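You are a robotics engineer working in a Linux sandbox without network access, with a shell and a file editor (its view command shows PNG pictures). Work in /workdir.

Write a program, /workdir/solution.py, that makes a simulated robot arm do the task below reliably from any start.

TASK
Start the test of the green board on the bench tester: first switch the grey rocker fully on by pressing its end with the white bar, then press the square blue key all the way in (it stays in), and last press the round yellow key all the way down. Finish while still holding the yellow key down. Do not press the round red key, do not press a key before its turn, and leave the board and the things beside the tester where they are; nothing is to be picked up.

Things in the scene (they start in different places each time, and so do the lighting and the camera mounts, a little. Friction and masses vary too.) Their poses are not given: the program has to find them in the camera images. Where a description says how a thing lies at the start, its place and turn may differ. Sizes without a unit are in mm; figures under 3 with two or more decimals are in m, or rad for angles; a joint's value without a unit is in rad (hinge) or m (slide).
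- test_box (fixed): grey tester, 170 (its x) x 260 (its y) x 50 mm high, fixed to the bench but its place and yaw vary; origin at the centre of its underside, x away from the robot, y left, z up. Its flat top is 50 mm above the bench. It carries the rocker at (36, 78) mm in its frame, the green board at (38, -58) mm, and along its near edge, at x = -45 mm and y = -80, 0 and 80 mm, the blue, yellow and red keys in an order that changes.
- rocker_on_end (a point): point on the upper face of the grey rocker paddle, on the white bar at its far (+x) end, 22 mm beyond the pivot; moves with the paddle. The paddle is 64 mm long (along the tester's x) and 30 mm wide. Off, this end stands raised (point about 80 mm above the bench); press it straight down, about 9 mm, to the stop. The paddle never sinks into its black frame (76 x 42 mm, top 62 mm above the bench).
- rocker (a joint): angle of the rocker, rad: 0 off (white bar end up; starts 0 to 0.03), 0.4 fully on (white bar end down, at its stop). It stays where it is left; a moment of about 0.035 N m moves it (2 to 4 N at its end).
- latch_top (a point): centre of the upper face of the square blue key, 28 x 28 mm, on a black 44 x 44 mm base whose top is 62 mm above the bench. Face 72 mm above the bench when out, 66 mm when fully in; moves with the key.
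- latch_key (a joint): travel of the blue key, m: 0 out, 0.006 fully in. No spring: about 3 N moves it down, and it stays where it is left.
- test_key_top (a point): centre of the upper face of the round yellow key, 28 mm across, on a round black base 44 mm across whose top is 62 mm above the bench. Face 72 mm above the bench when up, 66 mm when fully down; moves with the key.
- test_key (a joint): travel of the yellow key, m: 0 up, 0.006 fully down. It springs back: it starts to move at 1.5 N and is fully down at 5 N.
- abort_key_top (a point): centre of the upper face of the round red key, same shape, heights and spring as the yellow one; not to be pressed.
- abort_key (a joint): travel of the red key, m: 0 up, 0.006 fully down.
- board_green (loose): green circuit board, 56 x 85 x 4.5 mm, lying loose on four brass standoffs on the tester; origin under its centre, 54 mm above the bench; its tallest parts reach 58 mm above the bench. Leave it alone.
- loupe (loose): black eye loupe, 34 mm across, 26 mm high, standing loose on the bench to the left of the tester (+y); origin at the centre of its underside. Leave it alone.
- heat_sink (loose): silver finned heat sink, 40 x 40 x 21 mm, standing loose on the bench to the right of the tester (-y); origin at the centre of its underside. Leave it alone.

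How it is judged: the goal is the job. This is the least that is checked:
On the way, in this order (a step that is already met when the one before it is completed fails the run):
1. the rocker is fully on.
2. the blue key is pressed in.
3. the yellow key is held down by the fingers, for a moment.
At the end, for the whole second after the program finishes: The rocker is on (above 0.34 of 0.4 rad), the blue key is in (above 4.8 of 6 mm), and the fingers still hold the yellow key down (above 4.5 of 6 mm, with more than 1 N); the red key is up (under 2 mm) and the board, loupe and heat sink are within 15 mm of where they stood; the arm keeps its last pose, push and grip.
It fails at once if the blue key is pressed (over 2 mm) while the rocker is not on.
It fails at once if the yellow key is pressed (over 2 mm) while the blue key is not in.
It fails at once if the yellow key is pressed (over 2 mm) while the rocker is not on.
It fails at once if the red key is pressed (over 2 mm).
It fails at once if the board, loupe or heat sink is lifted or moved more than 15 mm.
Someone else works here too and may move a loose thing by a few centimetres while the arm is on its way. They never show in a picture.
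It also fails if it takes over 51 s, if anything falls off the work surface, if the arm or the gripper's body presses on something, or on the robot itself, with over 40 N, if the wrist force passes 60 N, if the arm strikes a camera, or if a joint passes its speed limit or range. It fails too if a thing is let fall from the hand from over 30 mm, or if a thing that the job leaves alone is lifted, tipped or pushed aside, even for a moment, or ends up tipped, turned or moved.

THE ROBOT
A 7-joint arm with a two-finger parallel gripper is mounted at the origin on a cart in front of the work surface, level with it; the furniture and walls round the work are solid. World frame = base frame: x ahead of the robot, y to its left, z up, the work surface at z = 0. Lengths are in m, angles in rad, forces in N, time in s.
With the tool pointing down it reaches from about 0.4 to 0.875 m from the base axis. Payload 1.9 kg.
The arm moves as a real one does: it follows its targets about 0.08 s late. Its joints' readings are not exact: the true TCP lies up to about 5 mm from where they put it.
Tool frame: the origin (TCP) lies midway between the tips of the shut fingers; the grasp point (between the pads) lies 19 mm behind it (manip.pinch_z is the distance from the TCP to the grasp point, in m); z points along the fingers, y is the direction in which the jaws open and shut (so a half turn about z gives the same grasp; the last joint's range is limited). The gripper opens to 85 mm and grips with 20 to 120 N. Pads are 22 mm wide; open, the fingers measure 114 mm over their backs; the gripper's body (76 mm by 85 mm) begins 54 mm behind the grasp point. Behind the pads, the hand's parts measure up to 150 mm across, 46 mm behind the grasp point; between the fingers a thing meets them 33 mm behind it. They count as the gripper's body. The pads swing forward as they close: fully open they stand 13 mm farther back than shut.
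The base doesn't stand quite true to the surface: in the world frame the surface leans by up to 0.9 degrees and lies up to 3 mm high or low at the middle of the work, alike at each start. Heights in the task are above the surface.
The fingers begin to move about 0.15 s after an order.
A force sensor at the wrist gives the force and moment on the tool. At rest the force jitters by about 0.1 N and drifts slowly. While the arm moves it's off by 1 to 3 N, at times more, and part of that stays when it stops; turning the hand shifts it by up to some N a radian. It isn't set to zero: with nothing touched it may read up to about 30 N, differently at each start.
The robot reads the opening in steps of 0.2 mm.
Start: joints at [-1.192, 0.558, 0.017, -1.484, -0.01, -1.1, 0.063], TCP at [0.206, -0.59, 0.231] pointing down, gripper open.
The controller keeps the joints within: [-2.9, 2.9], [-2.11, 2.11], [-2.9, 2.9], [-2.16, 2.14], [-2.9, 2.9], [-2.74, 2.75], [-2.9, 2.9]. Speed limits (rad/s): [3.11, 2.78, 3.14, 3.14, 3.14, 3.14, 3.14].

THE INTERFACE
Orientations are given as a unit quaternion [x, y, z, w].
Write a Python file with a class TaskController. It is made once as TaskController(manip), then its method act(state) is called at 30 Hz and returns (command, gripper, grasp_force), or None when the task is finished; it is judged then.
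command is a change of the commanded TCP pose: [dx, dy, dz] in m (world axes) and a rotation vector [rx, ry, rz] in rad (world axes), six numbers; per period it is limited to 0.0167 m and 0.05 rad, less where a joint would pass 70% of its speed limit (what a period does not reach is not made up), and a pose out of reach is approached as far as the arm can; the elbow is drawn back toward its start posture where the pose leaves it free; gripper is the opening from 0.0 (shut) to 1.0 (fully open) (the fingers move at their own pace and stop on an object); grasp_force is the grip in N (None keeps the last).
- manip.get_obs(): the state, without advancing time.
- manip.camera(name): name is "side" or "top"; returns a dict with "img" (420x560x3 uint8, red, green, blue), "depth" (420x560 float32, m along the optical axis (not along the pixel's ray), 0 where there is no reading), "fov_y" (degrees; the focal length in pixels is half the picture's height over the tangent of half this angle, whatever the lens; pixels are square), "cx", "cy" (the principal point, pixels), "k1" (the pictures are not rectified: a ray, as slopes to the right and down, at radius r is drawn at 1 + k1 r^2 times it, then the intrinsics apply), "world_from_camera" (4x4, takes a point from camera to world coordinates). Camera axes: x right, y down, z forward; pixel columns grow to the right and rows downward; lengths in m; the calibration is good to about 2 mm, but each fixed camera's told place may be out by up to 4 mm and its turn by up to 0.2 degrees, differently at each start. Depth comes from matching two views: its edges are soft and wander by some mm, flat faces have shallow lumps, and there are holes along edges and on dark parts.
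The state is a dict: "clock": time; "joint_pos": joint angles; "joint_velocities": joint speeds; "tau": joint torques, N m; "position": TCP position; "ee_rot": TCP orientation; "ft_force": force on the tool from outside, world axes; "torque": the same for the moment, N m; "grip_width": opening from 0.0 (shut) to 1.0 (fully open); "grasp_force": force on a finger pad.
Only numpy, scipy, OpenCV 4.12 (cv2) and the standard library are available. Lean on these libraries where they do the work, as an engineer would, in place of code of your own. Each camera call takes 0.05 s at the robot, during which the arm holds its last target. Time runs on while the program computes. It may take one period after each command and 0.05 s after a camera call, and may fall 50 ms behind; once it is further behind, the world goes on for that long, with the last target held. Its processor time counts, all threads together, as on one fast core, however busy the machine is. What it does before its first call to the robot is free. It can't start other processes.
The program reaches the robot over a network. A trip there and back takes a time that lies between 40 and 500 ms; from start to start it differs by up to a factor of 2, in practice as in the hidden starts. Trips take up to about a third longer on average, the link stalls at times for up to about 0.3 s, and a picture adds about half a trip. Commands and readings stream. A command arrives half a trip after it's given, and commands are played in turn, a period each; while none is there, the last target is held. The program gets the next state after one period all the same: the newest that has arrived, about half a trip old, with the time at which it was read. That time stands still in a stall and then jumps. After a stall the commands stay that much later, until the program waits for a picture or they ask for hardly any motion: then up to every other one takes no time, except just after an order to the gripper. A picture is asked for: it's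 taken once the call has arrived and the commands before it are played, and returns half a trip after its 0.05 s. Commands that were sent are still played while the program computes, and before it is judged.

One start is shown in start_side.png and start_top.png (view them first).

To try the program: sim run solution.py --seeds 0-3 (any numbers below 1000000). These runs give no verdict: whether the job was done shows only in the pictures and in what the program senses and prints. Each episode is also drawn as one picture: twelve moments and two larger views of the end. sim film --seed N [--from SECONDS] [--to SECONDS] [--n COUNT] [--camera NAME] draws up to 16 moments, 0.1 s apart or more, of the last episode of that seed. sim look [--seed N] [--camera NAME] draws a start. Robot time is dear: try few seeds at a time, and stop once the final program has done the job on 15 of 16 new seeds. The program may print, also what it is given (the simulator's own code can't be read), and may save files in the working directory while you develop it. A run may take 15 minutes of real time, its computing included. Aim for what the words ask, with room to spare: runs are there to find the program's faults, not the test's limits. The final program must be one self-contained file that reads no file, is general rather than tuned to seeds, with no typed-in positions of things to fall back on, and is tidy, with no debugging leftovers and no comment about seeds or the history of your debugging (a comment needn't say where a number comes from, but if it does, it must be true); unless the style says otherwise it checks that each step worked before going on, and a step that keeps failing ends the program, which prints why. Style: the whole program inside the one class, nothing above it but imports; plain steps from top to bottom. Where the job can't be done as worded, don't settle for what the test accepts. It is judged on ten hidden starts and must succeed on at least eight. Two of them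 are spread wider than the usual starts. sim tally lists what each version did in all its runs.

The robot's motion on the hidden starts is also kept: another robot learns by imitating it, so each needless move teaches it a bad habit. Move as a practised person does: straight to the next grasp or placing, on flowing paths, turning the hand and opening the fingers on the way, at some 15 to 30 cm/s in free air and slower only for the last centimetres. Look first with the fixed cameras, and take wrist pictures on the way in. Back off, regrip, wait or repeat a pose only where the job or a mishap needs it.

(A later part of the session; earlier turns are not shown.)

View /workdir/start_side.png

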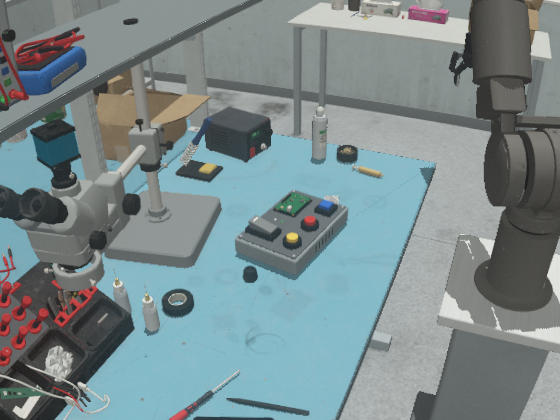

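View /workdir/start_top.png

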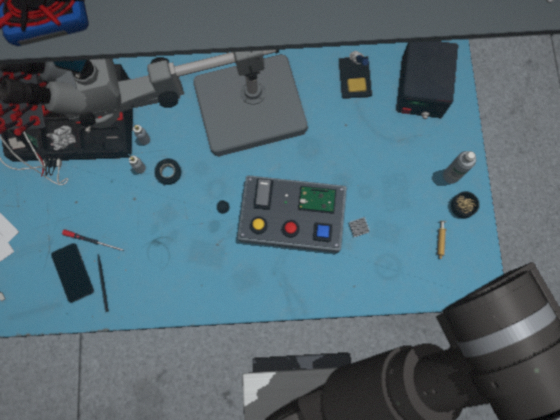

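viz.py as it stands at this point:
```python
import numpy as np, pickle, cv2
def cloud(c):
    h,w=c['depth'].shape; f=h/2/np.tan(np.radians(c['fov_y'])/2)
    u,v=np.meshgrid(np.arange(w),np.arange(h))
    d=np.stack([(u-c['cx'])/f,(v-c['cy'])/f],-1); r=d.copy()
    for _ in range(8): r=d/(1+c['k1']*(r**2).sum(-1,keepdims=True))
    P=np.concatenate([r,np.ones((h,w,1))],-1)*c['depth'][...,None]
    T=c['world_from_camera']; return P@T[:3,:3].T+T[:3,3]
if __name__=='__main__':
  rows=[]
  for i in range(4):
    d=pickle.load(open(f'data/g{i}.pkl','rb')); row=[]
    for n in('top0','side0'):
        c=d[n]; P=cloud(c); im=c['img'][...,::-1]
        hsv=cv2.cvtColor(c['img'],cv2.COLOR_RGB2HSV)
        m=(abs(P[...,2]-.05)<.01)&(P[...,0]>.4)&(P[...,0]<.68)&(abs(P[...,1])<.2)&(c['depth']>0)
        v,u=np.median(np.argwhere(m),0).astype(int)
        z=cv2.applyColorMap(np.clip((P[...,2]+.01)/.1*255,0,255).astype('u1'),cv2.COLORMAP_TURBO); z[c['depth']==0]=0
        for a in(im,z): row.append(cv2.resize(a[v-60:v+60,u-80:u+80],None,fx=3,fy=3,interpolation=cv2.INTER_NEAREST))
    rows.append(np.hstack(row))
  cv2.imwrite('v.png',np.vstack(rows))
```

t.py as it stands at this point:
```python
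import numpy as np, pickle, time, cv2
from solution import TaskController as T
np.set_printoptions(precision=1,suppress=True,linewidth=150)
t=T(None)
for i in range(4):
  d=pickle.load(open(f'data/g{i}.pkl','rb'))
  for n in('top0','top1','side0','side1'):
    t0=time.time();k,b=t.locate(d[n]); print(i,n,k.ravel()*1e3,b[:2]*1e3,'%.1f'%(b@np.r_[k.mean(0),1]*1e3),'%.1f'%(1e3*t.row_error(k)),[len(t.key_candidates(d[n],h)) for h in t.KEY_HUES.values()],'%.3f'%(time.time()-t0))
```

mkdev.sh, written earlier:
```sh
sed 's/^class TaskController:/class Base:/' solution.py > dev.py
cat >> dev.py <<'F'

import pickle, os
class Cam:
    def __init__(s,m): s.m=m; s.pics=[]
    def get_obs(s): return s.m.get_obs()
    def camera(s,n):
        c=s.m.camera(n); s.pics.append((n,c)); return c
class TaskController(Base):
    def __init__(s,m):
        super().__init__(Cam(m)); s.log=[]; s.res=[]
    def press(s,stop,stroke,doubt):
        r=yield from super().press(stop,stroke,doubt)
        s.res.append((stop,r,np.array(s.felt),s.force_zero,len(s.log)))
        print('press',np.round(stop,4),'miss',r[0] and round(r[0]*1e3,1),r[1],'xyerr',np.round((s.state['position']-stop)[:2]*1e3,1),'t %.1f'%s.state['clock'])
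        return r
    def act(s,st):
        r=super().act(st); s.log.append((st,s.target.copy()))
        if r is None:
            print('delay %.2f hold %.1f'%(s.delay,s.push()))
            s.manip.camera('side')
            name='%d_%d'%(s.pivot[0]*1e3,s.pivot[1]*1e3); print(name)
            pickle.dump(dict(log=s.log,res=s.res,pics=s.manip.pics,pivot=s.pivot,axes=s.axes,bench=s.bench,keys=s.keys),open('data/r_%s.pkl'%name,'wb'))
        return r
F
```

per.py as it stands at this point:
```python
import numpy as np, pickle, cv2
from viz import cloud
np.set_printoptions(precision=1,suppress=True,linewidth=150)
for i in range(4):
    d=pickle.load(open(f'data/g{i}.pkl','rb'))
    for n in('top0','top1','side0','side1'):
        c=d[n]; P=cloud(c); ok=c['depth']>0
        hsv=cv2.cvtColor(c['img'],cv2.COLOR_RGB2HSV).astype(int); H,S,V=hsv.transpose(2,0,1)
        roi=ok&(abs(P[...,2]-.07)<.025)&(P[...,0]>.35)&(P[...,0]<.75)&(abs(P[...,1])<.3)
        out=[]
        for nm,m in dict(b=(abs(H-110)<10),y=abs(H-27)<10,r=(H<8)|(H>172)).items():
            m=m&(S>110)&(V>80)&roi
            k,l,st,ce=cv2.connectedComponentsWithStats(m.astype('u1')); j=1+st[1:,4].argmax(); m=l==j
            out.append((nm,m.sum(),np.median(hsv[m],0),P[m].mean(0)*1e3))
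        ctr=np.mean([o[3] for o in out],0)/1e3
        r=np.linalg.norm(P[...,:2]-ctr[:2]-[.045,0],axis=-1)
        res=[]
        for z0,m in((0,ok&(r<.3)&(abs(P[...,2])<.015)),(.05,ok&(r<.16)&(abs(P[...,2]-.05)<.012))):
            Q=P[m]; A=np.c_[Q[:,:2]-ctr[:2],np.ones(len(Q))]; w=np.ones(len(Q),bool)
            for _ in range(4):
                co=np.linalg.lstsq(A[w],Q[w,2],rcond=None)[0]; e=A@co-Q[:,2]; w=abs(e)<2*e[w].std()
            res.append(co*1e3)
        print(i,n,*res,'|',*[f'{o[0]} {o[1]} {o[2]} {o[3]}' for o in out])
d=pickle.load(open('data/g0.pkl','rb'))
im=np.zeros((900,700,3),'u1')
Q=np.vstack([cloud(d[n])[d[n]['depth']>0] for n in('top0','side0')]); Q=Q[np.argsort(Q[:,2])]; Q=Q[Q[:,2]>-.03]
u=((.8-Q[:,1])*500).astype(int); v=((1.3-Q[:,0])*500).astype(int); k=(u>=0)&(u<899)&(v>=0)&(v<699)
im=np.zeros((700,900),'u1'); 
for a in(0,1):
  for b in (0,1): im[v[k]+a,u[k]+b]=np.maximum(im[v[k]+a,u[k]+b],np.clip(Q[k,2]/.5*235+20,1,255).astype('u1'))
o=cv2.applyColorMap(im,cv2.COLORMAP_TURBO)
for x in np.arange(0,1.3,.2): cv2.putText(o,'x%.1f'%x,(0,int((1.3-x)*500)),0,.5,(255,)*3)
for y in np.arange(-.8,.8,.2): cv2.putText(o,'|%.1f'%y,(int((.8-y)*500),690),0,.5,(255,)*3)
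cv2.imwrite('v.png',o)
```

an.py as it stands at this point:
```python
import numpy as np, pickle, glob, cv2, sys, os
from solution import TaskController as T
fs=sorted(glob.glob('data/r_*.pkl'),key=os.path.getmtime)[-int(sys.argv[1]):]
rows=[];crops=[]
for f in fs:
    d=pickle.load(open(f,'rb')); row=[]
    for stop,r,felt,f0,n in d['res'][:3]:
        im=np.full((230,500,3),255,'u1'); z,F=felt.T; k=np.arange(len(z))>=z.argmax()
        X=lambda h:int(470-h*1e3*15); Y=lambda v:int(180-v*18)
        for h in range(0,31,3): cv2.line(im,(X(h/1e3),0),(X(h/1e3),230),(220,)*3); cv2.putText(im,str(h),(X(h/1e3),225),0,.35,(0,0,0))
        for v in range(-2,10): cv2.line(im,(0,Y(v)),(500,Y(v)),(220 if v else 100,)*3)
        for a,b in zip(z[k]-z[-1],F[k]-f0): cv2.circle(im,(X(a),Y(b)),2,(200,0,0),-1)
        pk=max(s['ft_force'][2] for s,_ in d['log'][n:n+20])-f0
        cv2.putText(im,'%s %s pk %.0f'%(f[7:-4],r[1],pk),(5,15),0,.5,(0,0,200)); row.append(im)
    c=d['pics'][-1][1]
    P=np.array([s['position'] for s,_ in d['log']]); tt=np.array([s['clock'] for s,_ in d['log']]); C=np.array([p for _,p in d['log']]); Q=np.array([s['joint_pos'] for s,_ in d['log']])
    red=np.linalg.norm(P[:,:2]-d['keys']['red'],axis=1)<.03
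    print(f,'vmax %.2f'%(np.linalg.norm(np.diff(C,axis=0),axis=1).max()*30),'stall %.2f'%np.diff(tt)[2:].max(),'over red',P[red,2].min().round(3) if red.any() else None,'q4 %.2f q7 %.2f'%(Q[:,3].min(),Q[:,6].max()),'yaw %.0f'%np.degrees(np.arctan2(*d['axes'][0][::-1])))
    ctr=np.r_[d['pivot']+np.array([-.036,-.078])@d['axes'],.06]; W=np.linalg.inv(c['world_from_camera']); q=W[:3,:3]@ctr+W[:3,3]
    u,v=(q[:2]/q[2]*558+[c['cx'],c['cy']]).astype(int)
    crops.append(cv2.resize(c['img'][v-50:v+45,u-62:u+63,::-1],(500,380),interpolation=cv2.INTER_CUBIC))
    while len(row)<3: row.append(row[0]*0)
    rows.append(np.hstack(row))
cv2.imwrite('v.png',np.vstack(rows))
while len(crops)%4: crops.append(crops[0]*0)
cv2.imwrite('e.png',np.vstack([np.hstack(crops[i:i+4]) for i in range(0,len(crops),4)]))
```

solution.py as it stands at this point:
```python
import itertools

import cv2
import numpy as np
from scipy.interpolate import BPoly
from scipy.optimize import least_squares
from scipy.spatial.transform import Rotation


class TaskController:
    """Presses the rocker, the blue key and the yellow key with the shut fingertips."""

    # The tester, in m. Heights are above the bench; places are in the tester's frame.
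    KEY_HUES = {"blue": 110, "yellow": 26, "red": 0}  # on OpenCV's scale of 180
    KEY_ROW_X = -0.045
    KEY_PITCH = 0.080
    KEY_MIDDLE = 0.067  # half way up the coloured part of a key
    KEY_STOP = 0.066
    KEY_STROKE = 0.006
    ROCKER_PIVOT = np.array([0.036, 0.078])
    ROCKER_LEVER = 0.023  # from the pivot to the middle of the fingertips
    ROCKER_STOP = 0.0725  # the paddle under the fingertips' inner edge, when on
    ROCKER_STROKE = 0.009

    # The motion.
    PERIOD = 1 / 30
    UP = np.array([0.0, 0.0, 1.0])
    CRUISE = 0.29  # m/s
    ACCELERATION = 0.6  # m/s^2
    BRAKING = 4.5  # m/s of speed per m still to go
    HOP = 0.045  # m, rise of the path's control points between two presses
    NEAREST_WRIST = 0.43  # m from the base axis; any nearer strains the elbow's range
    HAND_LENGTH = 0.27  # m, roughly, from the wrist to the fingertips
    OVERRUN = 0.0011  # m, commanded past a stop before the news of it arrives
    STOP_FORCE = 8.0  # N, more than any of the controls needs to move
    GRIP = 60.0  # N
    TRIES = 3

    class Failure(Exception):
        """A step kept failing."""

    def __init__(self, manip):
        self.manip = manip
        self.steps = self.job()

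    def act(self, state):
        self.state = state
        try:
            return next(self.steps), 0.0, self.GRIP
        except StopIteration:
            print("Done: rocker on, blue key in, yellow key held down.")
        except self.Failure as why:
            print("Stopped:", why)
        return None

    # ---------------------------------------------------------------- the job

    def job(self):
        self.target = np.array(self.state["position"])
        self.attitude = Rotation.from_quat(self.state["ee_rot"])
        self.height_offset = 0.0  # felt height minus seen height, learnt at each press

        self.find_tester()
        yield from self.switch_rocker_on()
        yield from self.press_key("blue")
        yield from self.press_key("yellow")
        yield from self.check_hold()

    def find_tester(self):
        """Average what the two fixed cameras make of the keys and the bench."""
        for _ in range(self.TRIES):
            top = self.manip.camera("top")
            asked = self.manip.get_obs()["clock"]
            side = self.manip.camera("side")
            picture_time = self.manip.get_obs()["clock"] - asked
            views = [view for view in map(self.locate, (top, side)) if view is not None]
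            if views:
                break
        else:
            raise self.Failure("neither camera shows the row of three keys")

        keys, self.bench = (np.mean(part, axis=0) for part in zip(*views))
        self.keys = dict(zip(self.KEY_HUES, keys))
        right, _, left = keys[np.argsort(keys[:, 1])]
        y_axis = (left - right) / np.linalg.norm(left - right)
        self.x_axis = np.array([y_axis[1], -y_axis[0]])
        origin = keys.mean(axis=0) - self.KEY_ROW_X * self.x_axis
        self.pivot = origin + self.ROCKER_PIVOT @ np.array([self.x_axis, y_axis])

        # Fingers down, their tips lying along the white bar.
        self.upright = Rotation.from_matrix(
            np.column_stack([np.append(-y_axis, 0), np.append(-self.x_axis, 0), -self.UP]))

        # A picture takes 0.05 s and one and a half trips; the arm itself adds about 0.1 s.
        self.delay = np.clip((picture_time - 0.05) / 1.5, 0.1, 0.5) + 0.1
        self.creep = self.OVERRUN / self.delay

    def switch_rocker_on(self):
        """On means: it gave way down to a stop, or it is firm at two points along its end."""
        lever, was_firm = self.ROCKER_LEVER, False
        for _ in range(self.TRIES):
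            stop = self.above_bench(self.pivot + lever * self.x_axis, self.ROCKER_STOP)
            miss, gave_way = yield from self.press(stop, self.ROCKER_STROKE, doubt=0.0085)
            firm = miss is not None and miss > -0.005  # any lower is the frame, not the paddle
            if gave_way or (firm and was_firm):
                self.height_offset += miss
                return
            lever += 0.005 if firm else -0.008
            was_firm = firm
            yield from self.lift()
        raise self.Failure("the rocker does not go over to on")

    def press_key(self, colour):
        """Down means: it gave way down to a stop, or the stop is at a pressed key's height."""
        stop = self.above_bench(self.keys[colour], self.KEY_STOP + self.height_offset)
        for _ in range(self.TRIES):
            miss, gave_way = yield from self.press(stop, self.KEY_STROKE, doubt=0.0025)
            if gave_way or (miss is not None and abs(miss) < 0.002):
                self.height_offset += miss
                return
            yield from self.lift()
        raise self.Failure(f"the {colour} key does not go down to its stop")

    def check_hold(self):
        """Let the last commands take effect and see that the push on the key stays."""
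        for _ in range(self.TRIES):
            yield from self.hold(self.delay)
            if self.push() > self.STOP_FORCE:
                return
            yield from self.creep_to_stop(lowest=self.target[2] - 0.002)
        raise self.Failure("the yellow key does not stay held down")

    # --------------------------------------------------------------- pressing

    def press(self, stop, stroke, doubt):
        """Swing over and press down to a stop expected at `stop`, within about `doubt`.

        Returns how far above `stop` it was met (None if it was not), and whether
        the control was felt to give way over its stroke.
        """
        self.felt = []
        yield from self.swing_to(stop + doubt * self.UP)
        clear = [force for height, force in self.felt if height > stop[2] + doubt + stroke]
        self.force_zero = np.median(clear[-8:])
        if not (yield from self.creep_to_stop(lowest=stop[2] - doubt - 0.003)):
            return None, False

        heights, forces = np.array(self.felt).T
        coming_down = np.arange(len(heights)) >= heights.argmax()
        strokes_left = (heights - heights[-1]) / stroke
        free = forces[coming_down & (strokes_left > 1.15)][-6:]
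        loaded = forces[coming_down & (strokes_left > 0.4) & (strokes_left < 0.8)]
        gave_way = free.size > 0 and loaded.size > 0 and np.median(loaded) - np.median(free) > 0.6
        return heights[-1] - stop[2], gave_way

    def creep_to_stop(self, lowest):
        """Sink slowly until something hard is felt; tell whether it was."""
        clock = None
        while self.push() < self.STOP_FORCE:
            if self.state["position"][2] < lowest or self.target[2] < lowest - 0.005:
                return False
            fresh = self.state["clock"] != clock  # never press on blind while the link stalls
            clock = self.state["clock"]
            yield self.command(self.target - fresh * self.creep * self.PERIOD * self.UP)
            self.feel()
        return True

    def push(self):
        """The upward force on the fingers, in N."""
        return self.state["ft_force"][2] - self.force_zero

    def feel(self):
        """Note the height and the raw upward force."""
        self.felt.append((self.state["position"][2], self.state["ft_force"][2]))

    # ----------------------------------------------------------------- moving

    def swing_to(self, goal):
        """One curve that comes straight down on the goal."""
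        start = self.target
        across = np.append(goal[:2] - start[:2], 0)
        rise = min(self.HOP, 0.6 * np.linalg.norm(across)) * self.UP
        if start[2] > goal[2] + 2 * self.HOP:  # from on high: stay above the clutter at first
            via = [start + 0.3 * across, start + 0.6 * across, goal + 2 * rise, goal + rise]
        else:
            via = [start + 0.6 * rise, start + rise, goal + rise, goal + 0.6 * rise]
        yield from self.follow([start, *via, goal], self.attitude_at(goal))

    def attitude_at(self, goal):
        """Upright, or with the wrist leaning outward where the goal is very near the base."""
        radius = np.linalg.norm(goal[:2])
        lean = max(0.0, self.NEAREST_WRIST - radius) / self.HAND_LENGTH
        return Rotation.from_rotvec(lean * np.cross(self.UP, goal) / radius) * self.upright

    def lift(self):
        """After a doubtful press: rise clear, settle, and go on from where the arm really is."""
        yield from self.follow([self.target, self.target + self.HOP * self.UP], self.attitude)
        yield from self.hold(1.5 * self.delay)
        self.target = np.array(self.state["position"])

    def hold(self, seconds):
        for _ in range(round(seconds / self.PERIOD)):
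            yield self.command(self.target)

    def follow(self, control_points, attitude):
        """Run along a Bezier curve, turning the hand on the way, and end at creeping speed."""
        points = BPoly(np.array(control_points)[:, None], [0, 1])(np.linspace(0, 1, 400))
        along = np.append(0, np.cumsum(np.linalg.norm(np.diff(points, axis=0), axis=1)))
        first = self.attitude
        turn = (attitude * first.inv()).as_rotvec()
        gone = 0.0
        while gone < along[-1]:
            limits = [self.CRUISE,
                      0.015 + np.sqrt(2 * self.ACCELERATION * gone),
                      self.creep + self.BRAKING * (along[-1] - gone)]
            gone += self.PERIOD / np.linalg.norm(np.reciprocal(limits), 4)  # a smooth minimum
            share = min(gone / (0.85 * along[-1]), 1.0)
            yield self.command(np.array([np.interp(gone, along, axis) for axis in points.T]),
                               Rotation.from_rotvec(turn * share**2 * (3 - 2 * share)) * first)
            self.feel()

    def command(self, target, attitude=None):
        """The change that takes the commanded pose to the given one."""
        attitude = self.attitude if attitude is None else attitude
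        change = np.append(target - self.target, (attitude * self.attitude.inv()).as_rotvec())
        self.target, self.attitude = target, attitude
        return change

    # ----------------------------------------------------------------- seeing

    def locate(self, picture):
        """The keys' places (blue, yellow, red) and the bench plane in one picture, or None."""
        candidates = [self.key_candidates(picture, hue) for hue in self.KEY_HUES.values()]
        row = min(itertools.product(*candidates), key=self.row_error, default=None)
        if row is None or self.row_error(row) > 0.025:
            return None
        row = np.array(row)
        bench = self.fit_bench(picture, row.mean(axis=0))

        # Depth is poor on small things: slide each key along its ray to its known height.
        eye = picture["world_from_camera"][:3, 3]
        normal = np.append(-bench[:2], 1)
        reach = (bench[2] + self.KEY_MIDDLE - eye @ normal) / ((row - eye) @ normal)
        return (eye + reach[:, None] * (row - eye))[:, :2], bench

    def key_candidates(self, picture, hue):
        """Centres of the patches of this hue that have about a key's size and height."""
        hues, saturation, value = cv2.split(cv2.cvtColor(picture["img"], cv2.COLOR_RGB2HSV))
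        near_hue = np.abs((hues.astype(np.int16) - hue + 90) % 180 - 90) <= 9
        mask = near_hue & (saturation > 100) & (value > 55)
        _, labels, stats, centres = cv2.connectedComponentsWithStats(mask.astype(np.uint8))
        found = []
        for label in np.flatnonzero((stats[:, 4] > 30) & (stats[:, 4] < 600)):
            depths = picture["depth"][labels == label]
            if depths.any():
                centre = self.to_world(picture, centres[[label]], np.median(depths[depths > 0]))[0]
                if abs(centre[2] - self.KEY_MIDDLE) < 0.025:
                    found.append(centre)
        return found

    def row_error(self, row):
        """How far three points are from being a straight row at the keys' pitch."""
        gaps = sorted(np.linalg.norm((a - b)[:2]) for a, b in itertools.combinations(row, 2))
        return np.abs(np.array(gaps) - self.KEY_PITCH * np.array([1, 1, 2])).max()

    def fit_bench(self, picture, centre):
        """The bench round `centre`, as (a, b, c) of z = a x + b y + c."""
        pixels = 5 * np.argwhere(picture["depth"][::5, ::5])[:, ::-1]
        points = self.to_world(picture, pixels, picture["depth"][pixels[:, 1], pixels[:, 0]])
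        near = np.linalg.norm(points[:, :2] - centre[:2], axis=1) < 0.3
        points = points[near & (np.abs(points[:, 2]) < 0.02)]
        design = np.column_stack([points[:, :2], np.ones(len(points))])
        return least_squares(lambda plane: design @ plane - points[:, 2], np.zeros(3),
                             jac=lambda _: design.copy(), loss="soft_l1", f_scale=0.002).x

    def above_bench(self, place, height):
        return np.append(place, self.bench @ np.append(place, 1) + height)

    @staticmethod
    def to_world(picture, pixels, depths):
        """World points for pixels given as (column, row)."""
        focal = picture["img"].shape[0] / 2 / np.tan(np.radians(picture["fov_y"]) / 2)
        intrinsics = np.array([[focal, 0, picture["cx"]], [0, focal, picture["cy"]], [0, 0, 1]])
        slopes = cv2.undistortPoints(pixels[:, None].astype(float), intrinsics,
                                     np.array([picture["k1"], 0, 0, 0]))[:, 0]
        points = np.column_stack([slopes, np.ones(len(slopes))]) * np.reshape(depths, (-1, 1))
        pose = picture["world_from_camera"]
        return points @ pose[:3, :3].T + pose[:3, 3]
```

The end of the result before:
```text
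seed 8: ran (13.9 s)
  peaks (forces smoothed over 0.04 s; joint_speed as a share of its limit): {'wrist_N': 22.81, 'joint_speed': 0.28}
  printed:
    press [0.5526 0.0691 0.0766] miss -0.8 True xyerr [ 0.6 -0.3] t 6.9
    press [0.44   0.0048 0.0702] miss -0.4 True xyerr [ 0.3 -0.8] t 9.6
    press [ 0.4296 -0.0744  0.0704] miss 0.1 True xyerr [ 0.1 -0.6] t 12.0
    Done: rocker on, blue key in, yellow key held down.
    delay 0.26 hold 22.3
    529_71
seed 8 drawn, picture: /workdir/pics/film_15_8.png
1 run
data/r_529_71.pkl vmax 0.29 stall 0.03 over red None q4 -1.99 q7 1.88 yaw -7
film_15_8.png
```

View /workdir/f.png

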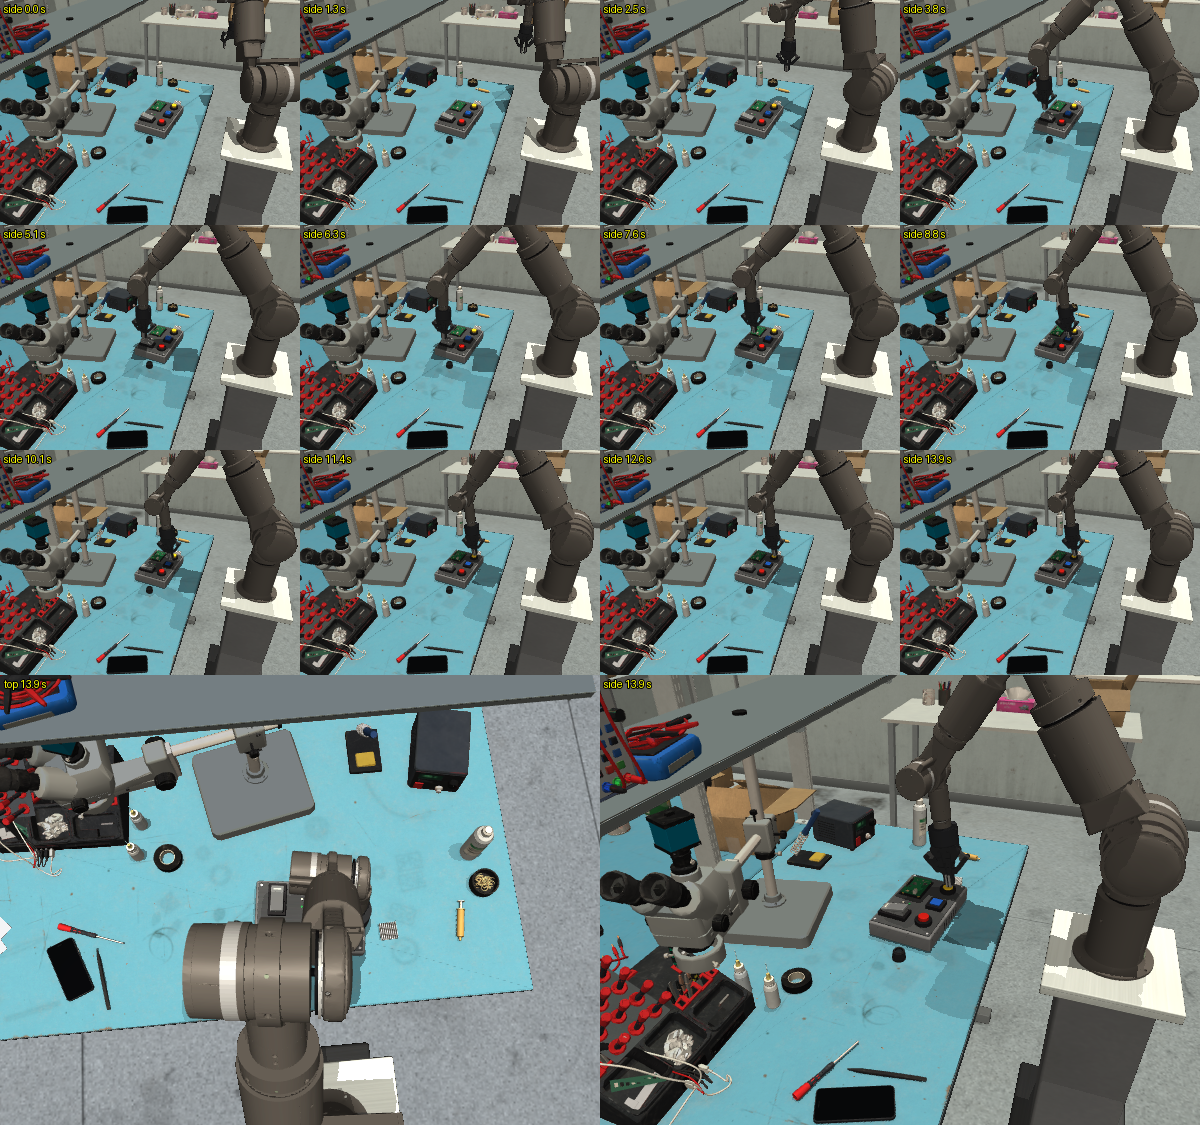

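```bash
cd /workdir; python3 - <<'E'
s=open('solution.py').read()
a='''        if start[2] > goal[2] + 2 * self.HOP:  # from on high: stay above the clutter at first
            via = [start + 0.3 * across, start + 0.6 * across, goal + 2 * rise, goal + rise]
'''
b='''        if start[2] > goal[2] + 2 * self.HOP:  # from on high: over the clutter, wide of the base
            level = start + np.outer([0.3, 0.6], across)
            radii = np.linalg.norm(level[:, :2], axis=1, keepdims=True)
            level[:, :2] *= np.maximum(1.0, self.SWING_RADIUS / radii)
            via = [*level, goal + 2 * rise, goal + rise]
'''
assert a in s; s=s.replace(a,b)
s=s.replace('''    NEAREST_WRIST =''','''    SWING_RADIUS = 0.49  # m, least distance of the first path's control points from the base axis
    NEAREST_WRIST =''',1)
open('solution.py','w').write(s)
E
cat > t.py <<'E'
import numpy as np, pickle, glob
from scipy.spatial.transform import Rotation as R
from solution import TaskController as T
from viz import cloud
d=pickle.load(open('data/g0.pkl','rb')); Q=np.vstack([cloud(d[n])[d[n]['depth']>0] for n in('top0','side0')])
B=Q[(np.hypot(Q[:,0]-.61,Q[:,1]+.38)<.06)&(Q[:,2]>.03)&(Q[:,2]<.3)]; print('bottle top',B[:,2].max())
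for g in[(.48,.32),(.55,.25),(.6,.1),(.70,-.15),(.5,-.15),(.70,.25)]:
    t=T(None); t.target=np.array([.206,-.59,.2304]); t.attitude=t.upright=R.identity(); t.creep=.003; t.felt=[]; t.state=dict(position=[0]*3,ft_force=[0]*3)
    P=np.array([t.target.copy() for _ in t.swing_to(np.r_[g,.082])])
    far=np.linalg.norm(P[:,:2]-g,axis=1)
    print(g,'T %.1f rmin %.3f bottle %.3f z@5cm %.3f amax %.2f'%(len(P)/30,np.hypot(*P[:,:2].T).min(),np.linalg.norm(P[:,None]-B,axis=2).min(),P[far>.05,2].min(),np.linalg.norm(np.diff(P,2,axis=0),axis=1).max()*900), 'z at x>.66',P[P[:,0]>.66,2].max(initial=0).round(3))
t=T(None); pics=[p for f in glob.glob('data/r_*.pkl') for p in pickle.load(open(f,'rb'))['pics'][:2]]
for gain,off in[((.5,)*3,0),((1.4,)*3,0),((1.2,1,.8),0),((.8,1,1.2),0),((1,1.15,1),0),((.85,)*3,35)]:
    e={'top':[],'side':[]}
    for n,c in pics:
        a=t.locate(c); b=t.locate({**c,'img':np.clip(c['img']*np.array(gain)+off,0,255).astype('u1')})
        e[n].append(np.nan if b is None else abs(a[0]-b[0]).max()*1e3)
    print(gain,off,{n:(int(np.isnan(v).sum()),len(v),round(np.nanmax(v),1)) for n,v in e.items()})
E
python3 t.py
```

```text
bottle top 0.17130608866490826
(0.48, 0.32) T 4.5 rmin 0.423 bottle 0.288 z@5cm 0.144 amax 0.91 z at x>.66 0.0
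(0.55, 0.25) T 4.3 rmin 0.446 bottle 0.276 z@5cm 0.145 amax 0.91 z at x>.66 0.0
(0.6, 0.1) T 3.9 rmin 0.476 bottle 0.255 z@5cm 0.148 amax 0.92 z at x>.66 0.0
(0.7, -0.15) T 3.5 rmin 0.578 bottle 0.132 z@5cm 0.154 amax 0.92 z at x>.66 0.15
(0.5, -0.15) T 3.1 rmin 0.499 bottle 0.224 z@5cm 0.157 amax 0.91 z at x>.66 0.0
(0.7, 0.25) T 4.6 rmin 0.477 bottle 0.256 z@5cm 0.142 amax 0.91 z at x>.66 0.152
(0.5, 0.5, 0.5) 0 {'top': (0, 9, np.float64(0.9)), 'side': (0, 9, np.float64(7.0))}
(1.4, 1.4, 1.4) 0 {'top': (0, 9, np.float64(0.3)), 'side': (0, 9, np.float64(8.2))}
(1.2, 1, 0.8) 0 {'top': (0, 9, np.float64(0.9)), 'side': (0, 9, np.float64(3.5))}
(0.8, 1, 1.2) 0 {'top': (9, 9, np.float64(nan)), 'side': (9, 9, np.float64(nan))}
(1, 1.15, 1) 0 {'top': (2, 9, np.float64(7.2)), 'side': (0, 9, np.float64(9.2))}
(0.85, 0.85, 0.85) 35 {'top': (0, 9, np.float64(1.0)), 'side': (0, 9, np.float64(2.9))}
/workdir/t.py:18: RuntimeWarning: All-NaN axis encountered
  print(gain,off,{n:(int(np.isnan(v).sum()),len(v),round(np.nanmax(v),1)) for n,v in e.items()})
```

```bash
cd /workdir; cat > t2.py <<'E'
import numpy as np, pickle, glob, cv2
from solution import TaskController as T
t=T(None)
for f in glob.glob('data/r_*.pkl'):
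  d=pickle.load(open(f,'rb'))
  for n,c in d['pics'][:2]:
    hsv=cv2.cvtColor(c['img'],cv2.COLOR_RGB2HSV); W=np.linalg.inv(c['world_from_camera']); fo=210/np.tan(np.radians(c['fov_y'])/2); o=[]
    for p in [np.r_[k,.072] for k in d['keys'].values()]+[np.r_[d['pivot']+np.array([-.04,-.04])@d['axes'],.05],np.r_[d['keys']['blue']+np.array([0,.02])@d['axes'],.062]]:
        q=W[:3,:3]@p+W[:3,3]; q=q[:2]/q[2]; u,v=np.round(q*(1+c['k1']*q@q)*fo+[c['cx'],c['cy']]).astype(int); o.append(np.median(hsv[v-1:v+2,u-1:u+2].reshape(-1,3),0).astype(int).tolist())
    c2={**c,'img':np.clip(c['img']*np.array([.8,1,1.2]),0,255).astype('u1')}
    print(n,o,[len(t.key_candidates(c2,h)) for h in t.KEY_HUES.values()])
E
python3 t2.py
```

```text
top [[109, 197, 194], [27, 183, 237], [1, 209, 215], [103, 25, 91], [110, 153, 73]] [0, 1, 2]
side [[107, 174, 207], [26, 139, 246], [1, 180, 222], [93, 19, 121], [90, 13, 30]] [1, 0, 2]
top [[110, 195, 196], [30, 171, 199], [1, 193, 196], [110, 31, 81], [110, 29, 51]] [1, 0, 1]
side [[108, 168, 223], [28, 129, 242], [1, 175, 233], [106, 25, 120], [101, 75, 75]] [1, 0, 2]
top [[109, 185, 202], [31, 165, 222], [1, 190, 215], [105, 11, 89], [110, 14, 58]] [1, 0, 1]
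side [[108, 163, 191], [29, 122, 219], [0, 160, 221], [93, 20, 112], [96, 65, 63]] [1, 0, 3]
top [[110, 193, 197], [26, 190, 234], [1, 199, 204], [108, 32, 95], [110, 30, 73]] [0, 1, 2]
side [[109, 182, 190], [26, 145, 220], [1, 185, 190], [108, 32, 110], [110, 174, 134]] [2, 0, 2]
top [[109, 198, 218], [31, 182, 218], [1, 198, 211], [96, 27, 93], [103, 34, 53]] [0, 0, 1]
side [[107, 171, 193], [28, 130, 215], [0, 163, 206], [95, 26, 108], [101, 72, 67]] [0, 0, 2]
top [[110, 186, 192], [26, 173, 237], [1, 198, 209], [111, 26, 90], [105, 27, 49]] [0, 1, 2]
side [[108, 184, 159], [25, 149, 218], [1, 186, 200], [102, 13, 102], [130, 28, 27]] [0, 0, 2]
top [[109, 197, 197], [27, 177, 240], [1, 197, 216], [107, 21, 95], [108, 20, 89]] [1, 1, 2]
side [[108, 179, 193], [27, 134, 208], [1, 183, 202], [100, 17, 107], [109, 180, 115]] [1, 0, 2]
top [[109, 177, 186], [30, 145, 185], [179, 165, 182], [111, 35, 94], [108, 52, 72]] [0, 0, 2]
side [[109, 184, 196], [28, 142, 221], [1, 185, 207], [117, 25, 104], [120, 28, 35]] [0, 0, 2]
top [[109, 190, 218], [31, 168, 214], [1, 195, 207], [110, 15, 86], [114, 23, 61]] [1, 0, 1]
side [[108, 176, 217], [28, 136, 235], [1, 182, 230], [113, 9, 112], [120, 24, 33]] [1, 0, 3]
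```

```bash
cd /workdir; python3 - <<'E'
s=open('solution.py').read()
def rep(a,b):
    global s
    assert s.count(a)==1,a
    s=s.replace(a,b)
rep('''    # The tester, in m. Heights are above the bench; places are in the tester's frame.
    KEY_HUES = {"blue": 110, "yellow": 26, "red": 0}  # on OpenCV's scale of 180
''','''    # Hue, its tolerance and the least saturation, on OpenCV's scales.
    KEY_COLOURS = {"blue": (111, 8, 125), "yellow": (29, 13, 75), "red": (0, 10, 100)}

    # The tester, in m. Heights are above the bench; places are in the tester's frame.
''')
rep('zip(self.KEY_HUES, keys)','zip(self.KEY_COLOURS, keys)')
rep('self.key_candidates(picture, hue) for hue in self.KEY_HUES.values()','self.key_candidates(picture, *colour) for colour in self.KEY_COLOURS.values()')
rep('def key_candidates(self, picture, hue):','def key_candidates(self, picture, hue, tolerance, least_saturation):')
rep('of this hue','of this colour')
rep('<= 9','<= tolerance'); rep('saturation > 100','saturation > least_saturation')
open('solution.py','w').write(s)
E
python3 t.py 2>&1 | tail -6; bash mkdev.sh; sim run dev.py --seeds 100-107 | grep -v drawn; python3 an.py 8
```

View /workdir/v.png

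View /workdir/e.png

```text
(0.5, 0.5, 0.5) 0 {'top': (0, 9, np.float64(1.1)), 'side': (0, 9, np.float64(6.6))}
(1.4, 1.4, 1.4) 0 {'top': (0, 9, np.float64(0.5)), 'side': (0, 9, np.float64(0.9))}
(1.2, 1, 0.8) 0 {'top': (1, 9, np.float64(0.8)), 'side': (4, 9, np.float64(12.8))}
(0.8, 1, 1.2) 0 {'top': (0, 9, np.float64(2.1)), 'side': (2, 9, np.float64(9.2))}
(1, 1.15, 1) 0 {'top': (0, 9, np.float64(0.5)), 'side': (0, 9, np.float64(1.9))}
(0.85, 0.85, 0.85) 35 {'top': (0, 9, np.float64(0.8)), 'side': (0, 9, np.float64(4.6))}
seed 100: ran (14.44 s)
  peaks (forces smoothed over 0.04 s; joint_speed as a share of its limit): {'wrist_N': 20.5, 'joint_speed': 0.27}
  printed:
    press [ 0.6694 -0.034   0.0741] miss 2.2 True xyerr [ 0.4 -0.5] t 6.7
    press [ 0.5519 -0.0895  0.0705] miss -0.6 True xyerr [ 0.1 -0.4] t 9.7
    press [ 0.5679 -0.0113  0.0694] miss -0.1 True xyerr [0.2 0.2] t 12.4
    Done: rocker on, blue key in, yellow key held down.
    delay 0.31 hold 20.1
    646_-29
seed 101: ran (17.49 s)
  peaks (forces smoothed over 0.04 s; joint_speed as a share of its limit): {'wrist_N': 27.48, 'joint_speed': 0.19}
  printed:
    press [0.5904 0.1652 0.0791] miss -3.9 True xyerr [ 0.4 -0.2] t 9.1
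    press [ 0.555  -0.0199  0.0707] miss -1.3 True xyerr [-0.1 -0.4] t 12.6
    press [0.5245 0.0532 0.0686] miss 0.3 True xyerr [ 0.4 -0.9] t 15.4
    Done: rocker on, blue key in, yellow key held down.
    delay 0.32 hold 24.2
    569_156
seed 102: ran (16.58 s)
  peaks (forces smoothed over 0.04 s; joint_speed as a share of its limit): {'wrist_N': 25.52, 'joint_speed': 0.35}
  printed:
    press [ 0.66   -0.0321  0.0789] miss -2.9 True xyerr [ 0.3 -0.5] t 8.6
    press [ 0.53   -0.0352  0.0698] miss -0.3 True xyerr [ 0.  -0.5] t 11.6
    press [ 0.4839 -0.1003  0.0701] miss -0.1 True xyerr [ 0.  -1.2] t 14.4
    Done: rocker on, blue key in, yellow key held down.
    delay 0.33 hold 25.7
    641_-18
seed 103: ran (13.57 s)
  peaks (forces smoothed over 0.04 s; joint_speed as a share of its limit): {'wrist_N': 24.48, 'joint_speed': 0.18}
  printed:
    press [ 0.5814 -0.0058  0.0758] miss 0.3 True xyerr [ 0.4 -0.2] t 6.5
    press [ 0.4857 -0.0466  0.0704] miss -0.9 True xyerr [-0.5 -0.5] t 9.2
    press [ 0.5179 -0.1191  0.0697] miss 0.5 True xyerr [ 0.8 -0.4] t 11.6
    Done: rocker on, blue key in, yellow key held down.
    delay 0.27 hold 23.3
    560_-15
seed 104: ran (16.38 s)
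  peaks (forces smoothed over 0.04 s; joint_speed as a share of its limit): {'wrist_N': 24.87, 'joint_speed': 0.28}
  printed:
    press [0.5764 0.1566 0.0735] miss 2.3 True xyerr [ 0.8 -0.5] t 7.6
    press [0.4614 0.0961 0.0704] miss -1.9 True xyerr [-0.9 -0.6] t 11.2
    press [0.4485 0.0175 0.0693] miss -0.1 True xyerr [ 0.2 -0.2] t 14.2
    Done: rocker on, blue key in, yellow key held down.
    delay 0.36 hold 25.0
    553_160
seed 105: ran (14.72 s)
  peaks (forces smoothed over 0.04 s; joint_speed as a share of its limit): {'wrist_N': 23.14, 'joint_speed': 0.23}
  printed:
    press [0.5946 0.2202 0.0727] miss 1.6 True xyerr [ 0.4 -0.2] t 7.2
    press [0.5183 0.0475 0.0688] miss 0.0 True xyerr [-0.7 -0.7] t 10.0
    press [0.4918 0.2046 0.0675] miss 0.3 True xyerr [ 0.8 -0. ] t 12.7
    Done: rocker on, blue key in, yellow key held down.
    delay 0.28 hold 22.6
    571_216
seed 106: ran (15.07 s)
  peaks (forces smoothed over 0.04 s; joint_speed as a share of its limit): {'wrist_N': 30.15, 'joint_speed': 0.18}
  printed:
    press [0.5386 0.123  0.0728] miss 2.9 True xyerr [ 0.5 -0.1] t 6.9
    press [0.4848 0.0047 0.0705] miss -1.3 True xyerr [-1.3 -0.3] t 10.1
    press [ 0.5228 -0.0651  0.0697] miss 0.0 True xyerr [ 1.3 -0.4] t 13.0
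    Done: rocker on, blue key in, yellow key held down.
    delay 0.31 hold 25.9
    518_112
seed 107: ran (13.16 s)
  peaks (forces smoothed over 0.04 s; joint_speed as a share of its limit): {'wrist_N': 28.82, 'joint_speed': 0.24}
  printed:
    press [0.5484 0.0727 0.0754] miss -0.1 True xyerr [ 0.5 -0.3] t 6.6
    press [0.4448 0.0662 0.0687] miss 0.1 True xyerr [ 0.1 -0.3] t 9.0
    press [ 0.4502 -0.013   0.0696] miss -0.3 True xyerr [0.3 0.1] t 11.3
    Done: rocker on, blue key in, yellow key held down.
    delay 0.24 hold 29.4
    525_70
8 run
data/r_646_-29.pkl vmax 0.29 stall 0.03 over red 0.188 q4 -1.80 q7 1.79 yaw -12
data/r_560_-15.pkl vmax 0.29 stall 0.03 over red None q4 -1.99 q7 1.25 yaw 24
data/r_641_-18.pkl vmax 0.29 stall 0.03 over red None q4 -1.97 q7 2.20 yaw -35
data/r_569_156.pkl vmax 0.29 stall 0.17 over red None q4 -1.95 q7 1.57 yaw 23
data/r_571_216.pkl vmax 0.29 stall 0.03 over red 0.104 q4 -1.96 q7 1.87 yaw 10
data/r_518_112.pkl vmax 0.29 stall 0.19 over red None q4 -2.00 q7 1.42 yaw 29
data/r_553_160.pkl vmax 0.29 stall 0.03 over red None q4 -2.08 q7 2.07 yaw -9
data/r_525_70.pkl vmax 0.29 stall 0.03 over red 0.187 q4 -2.08 q7 1.71 yaw 4
```

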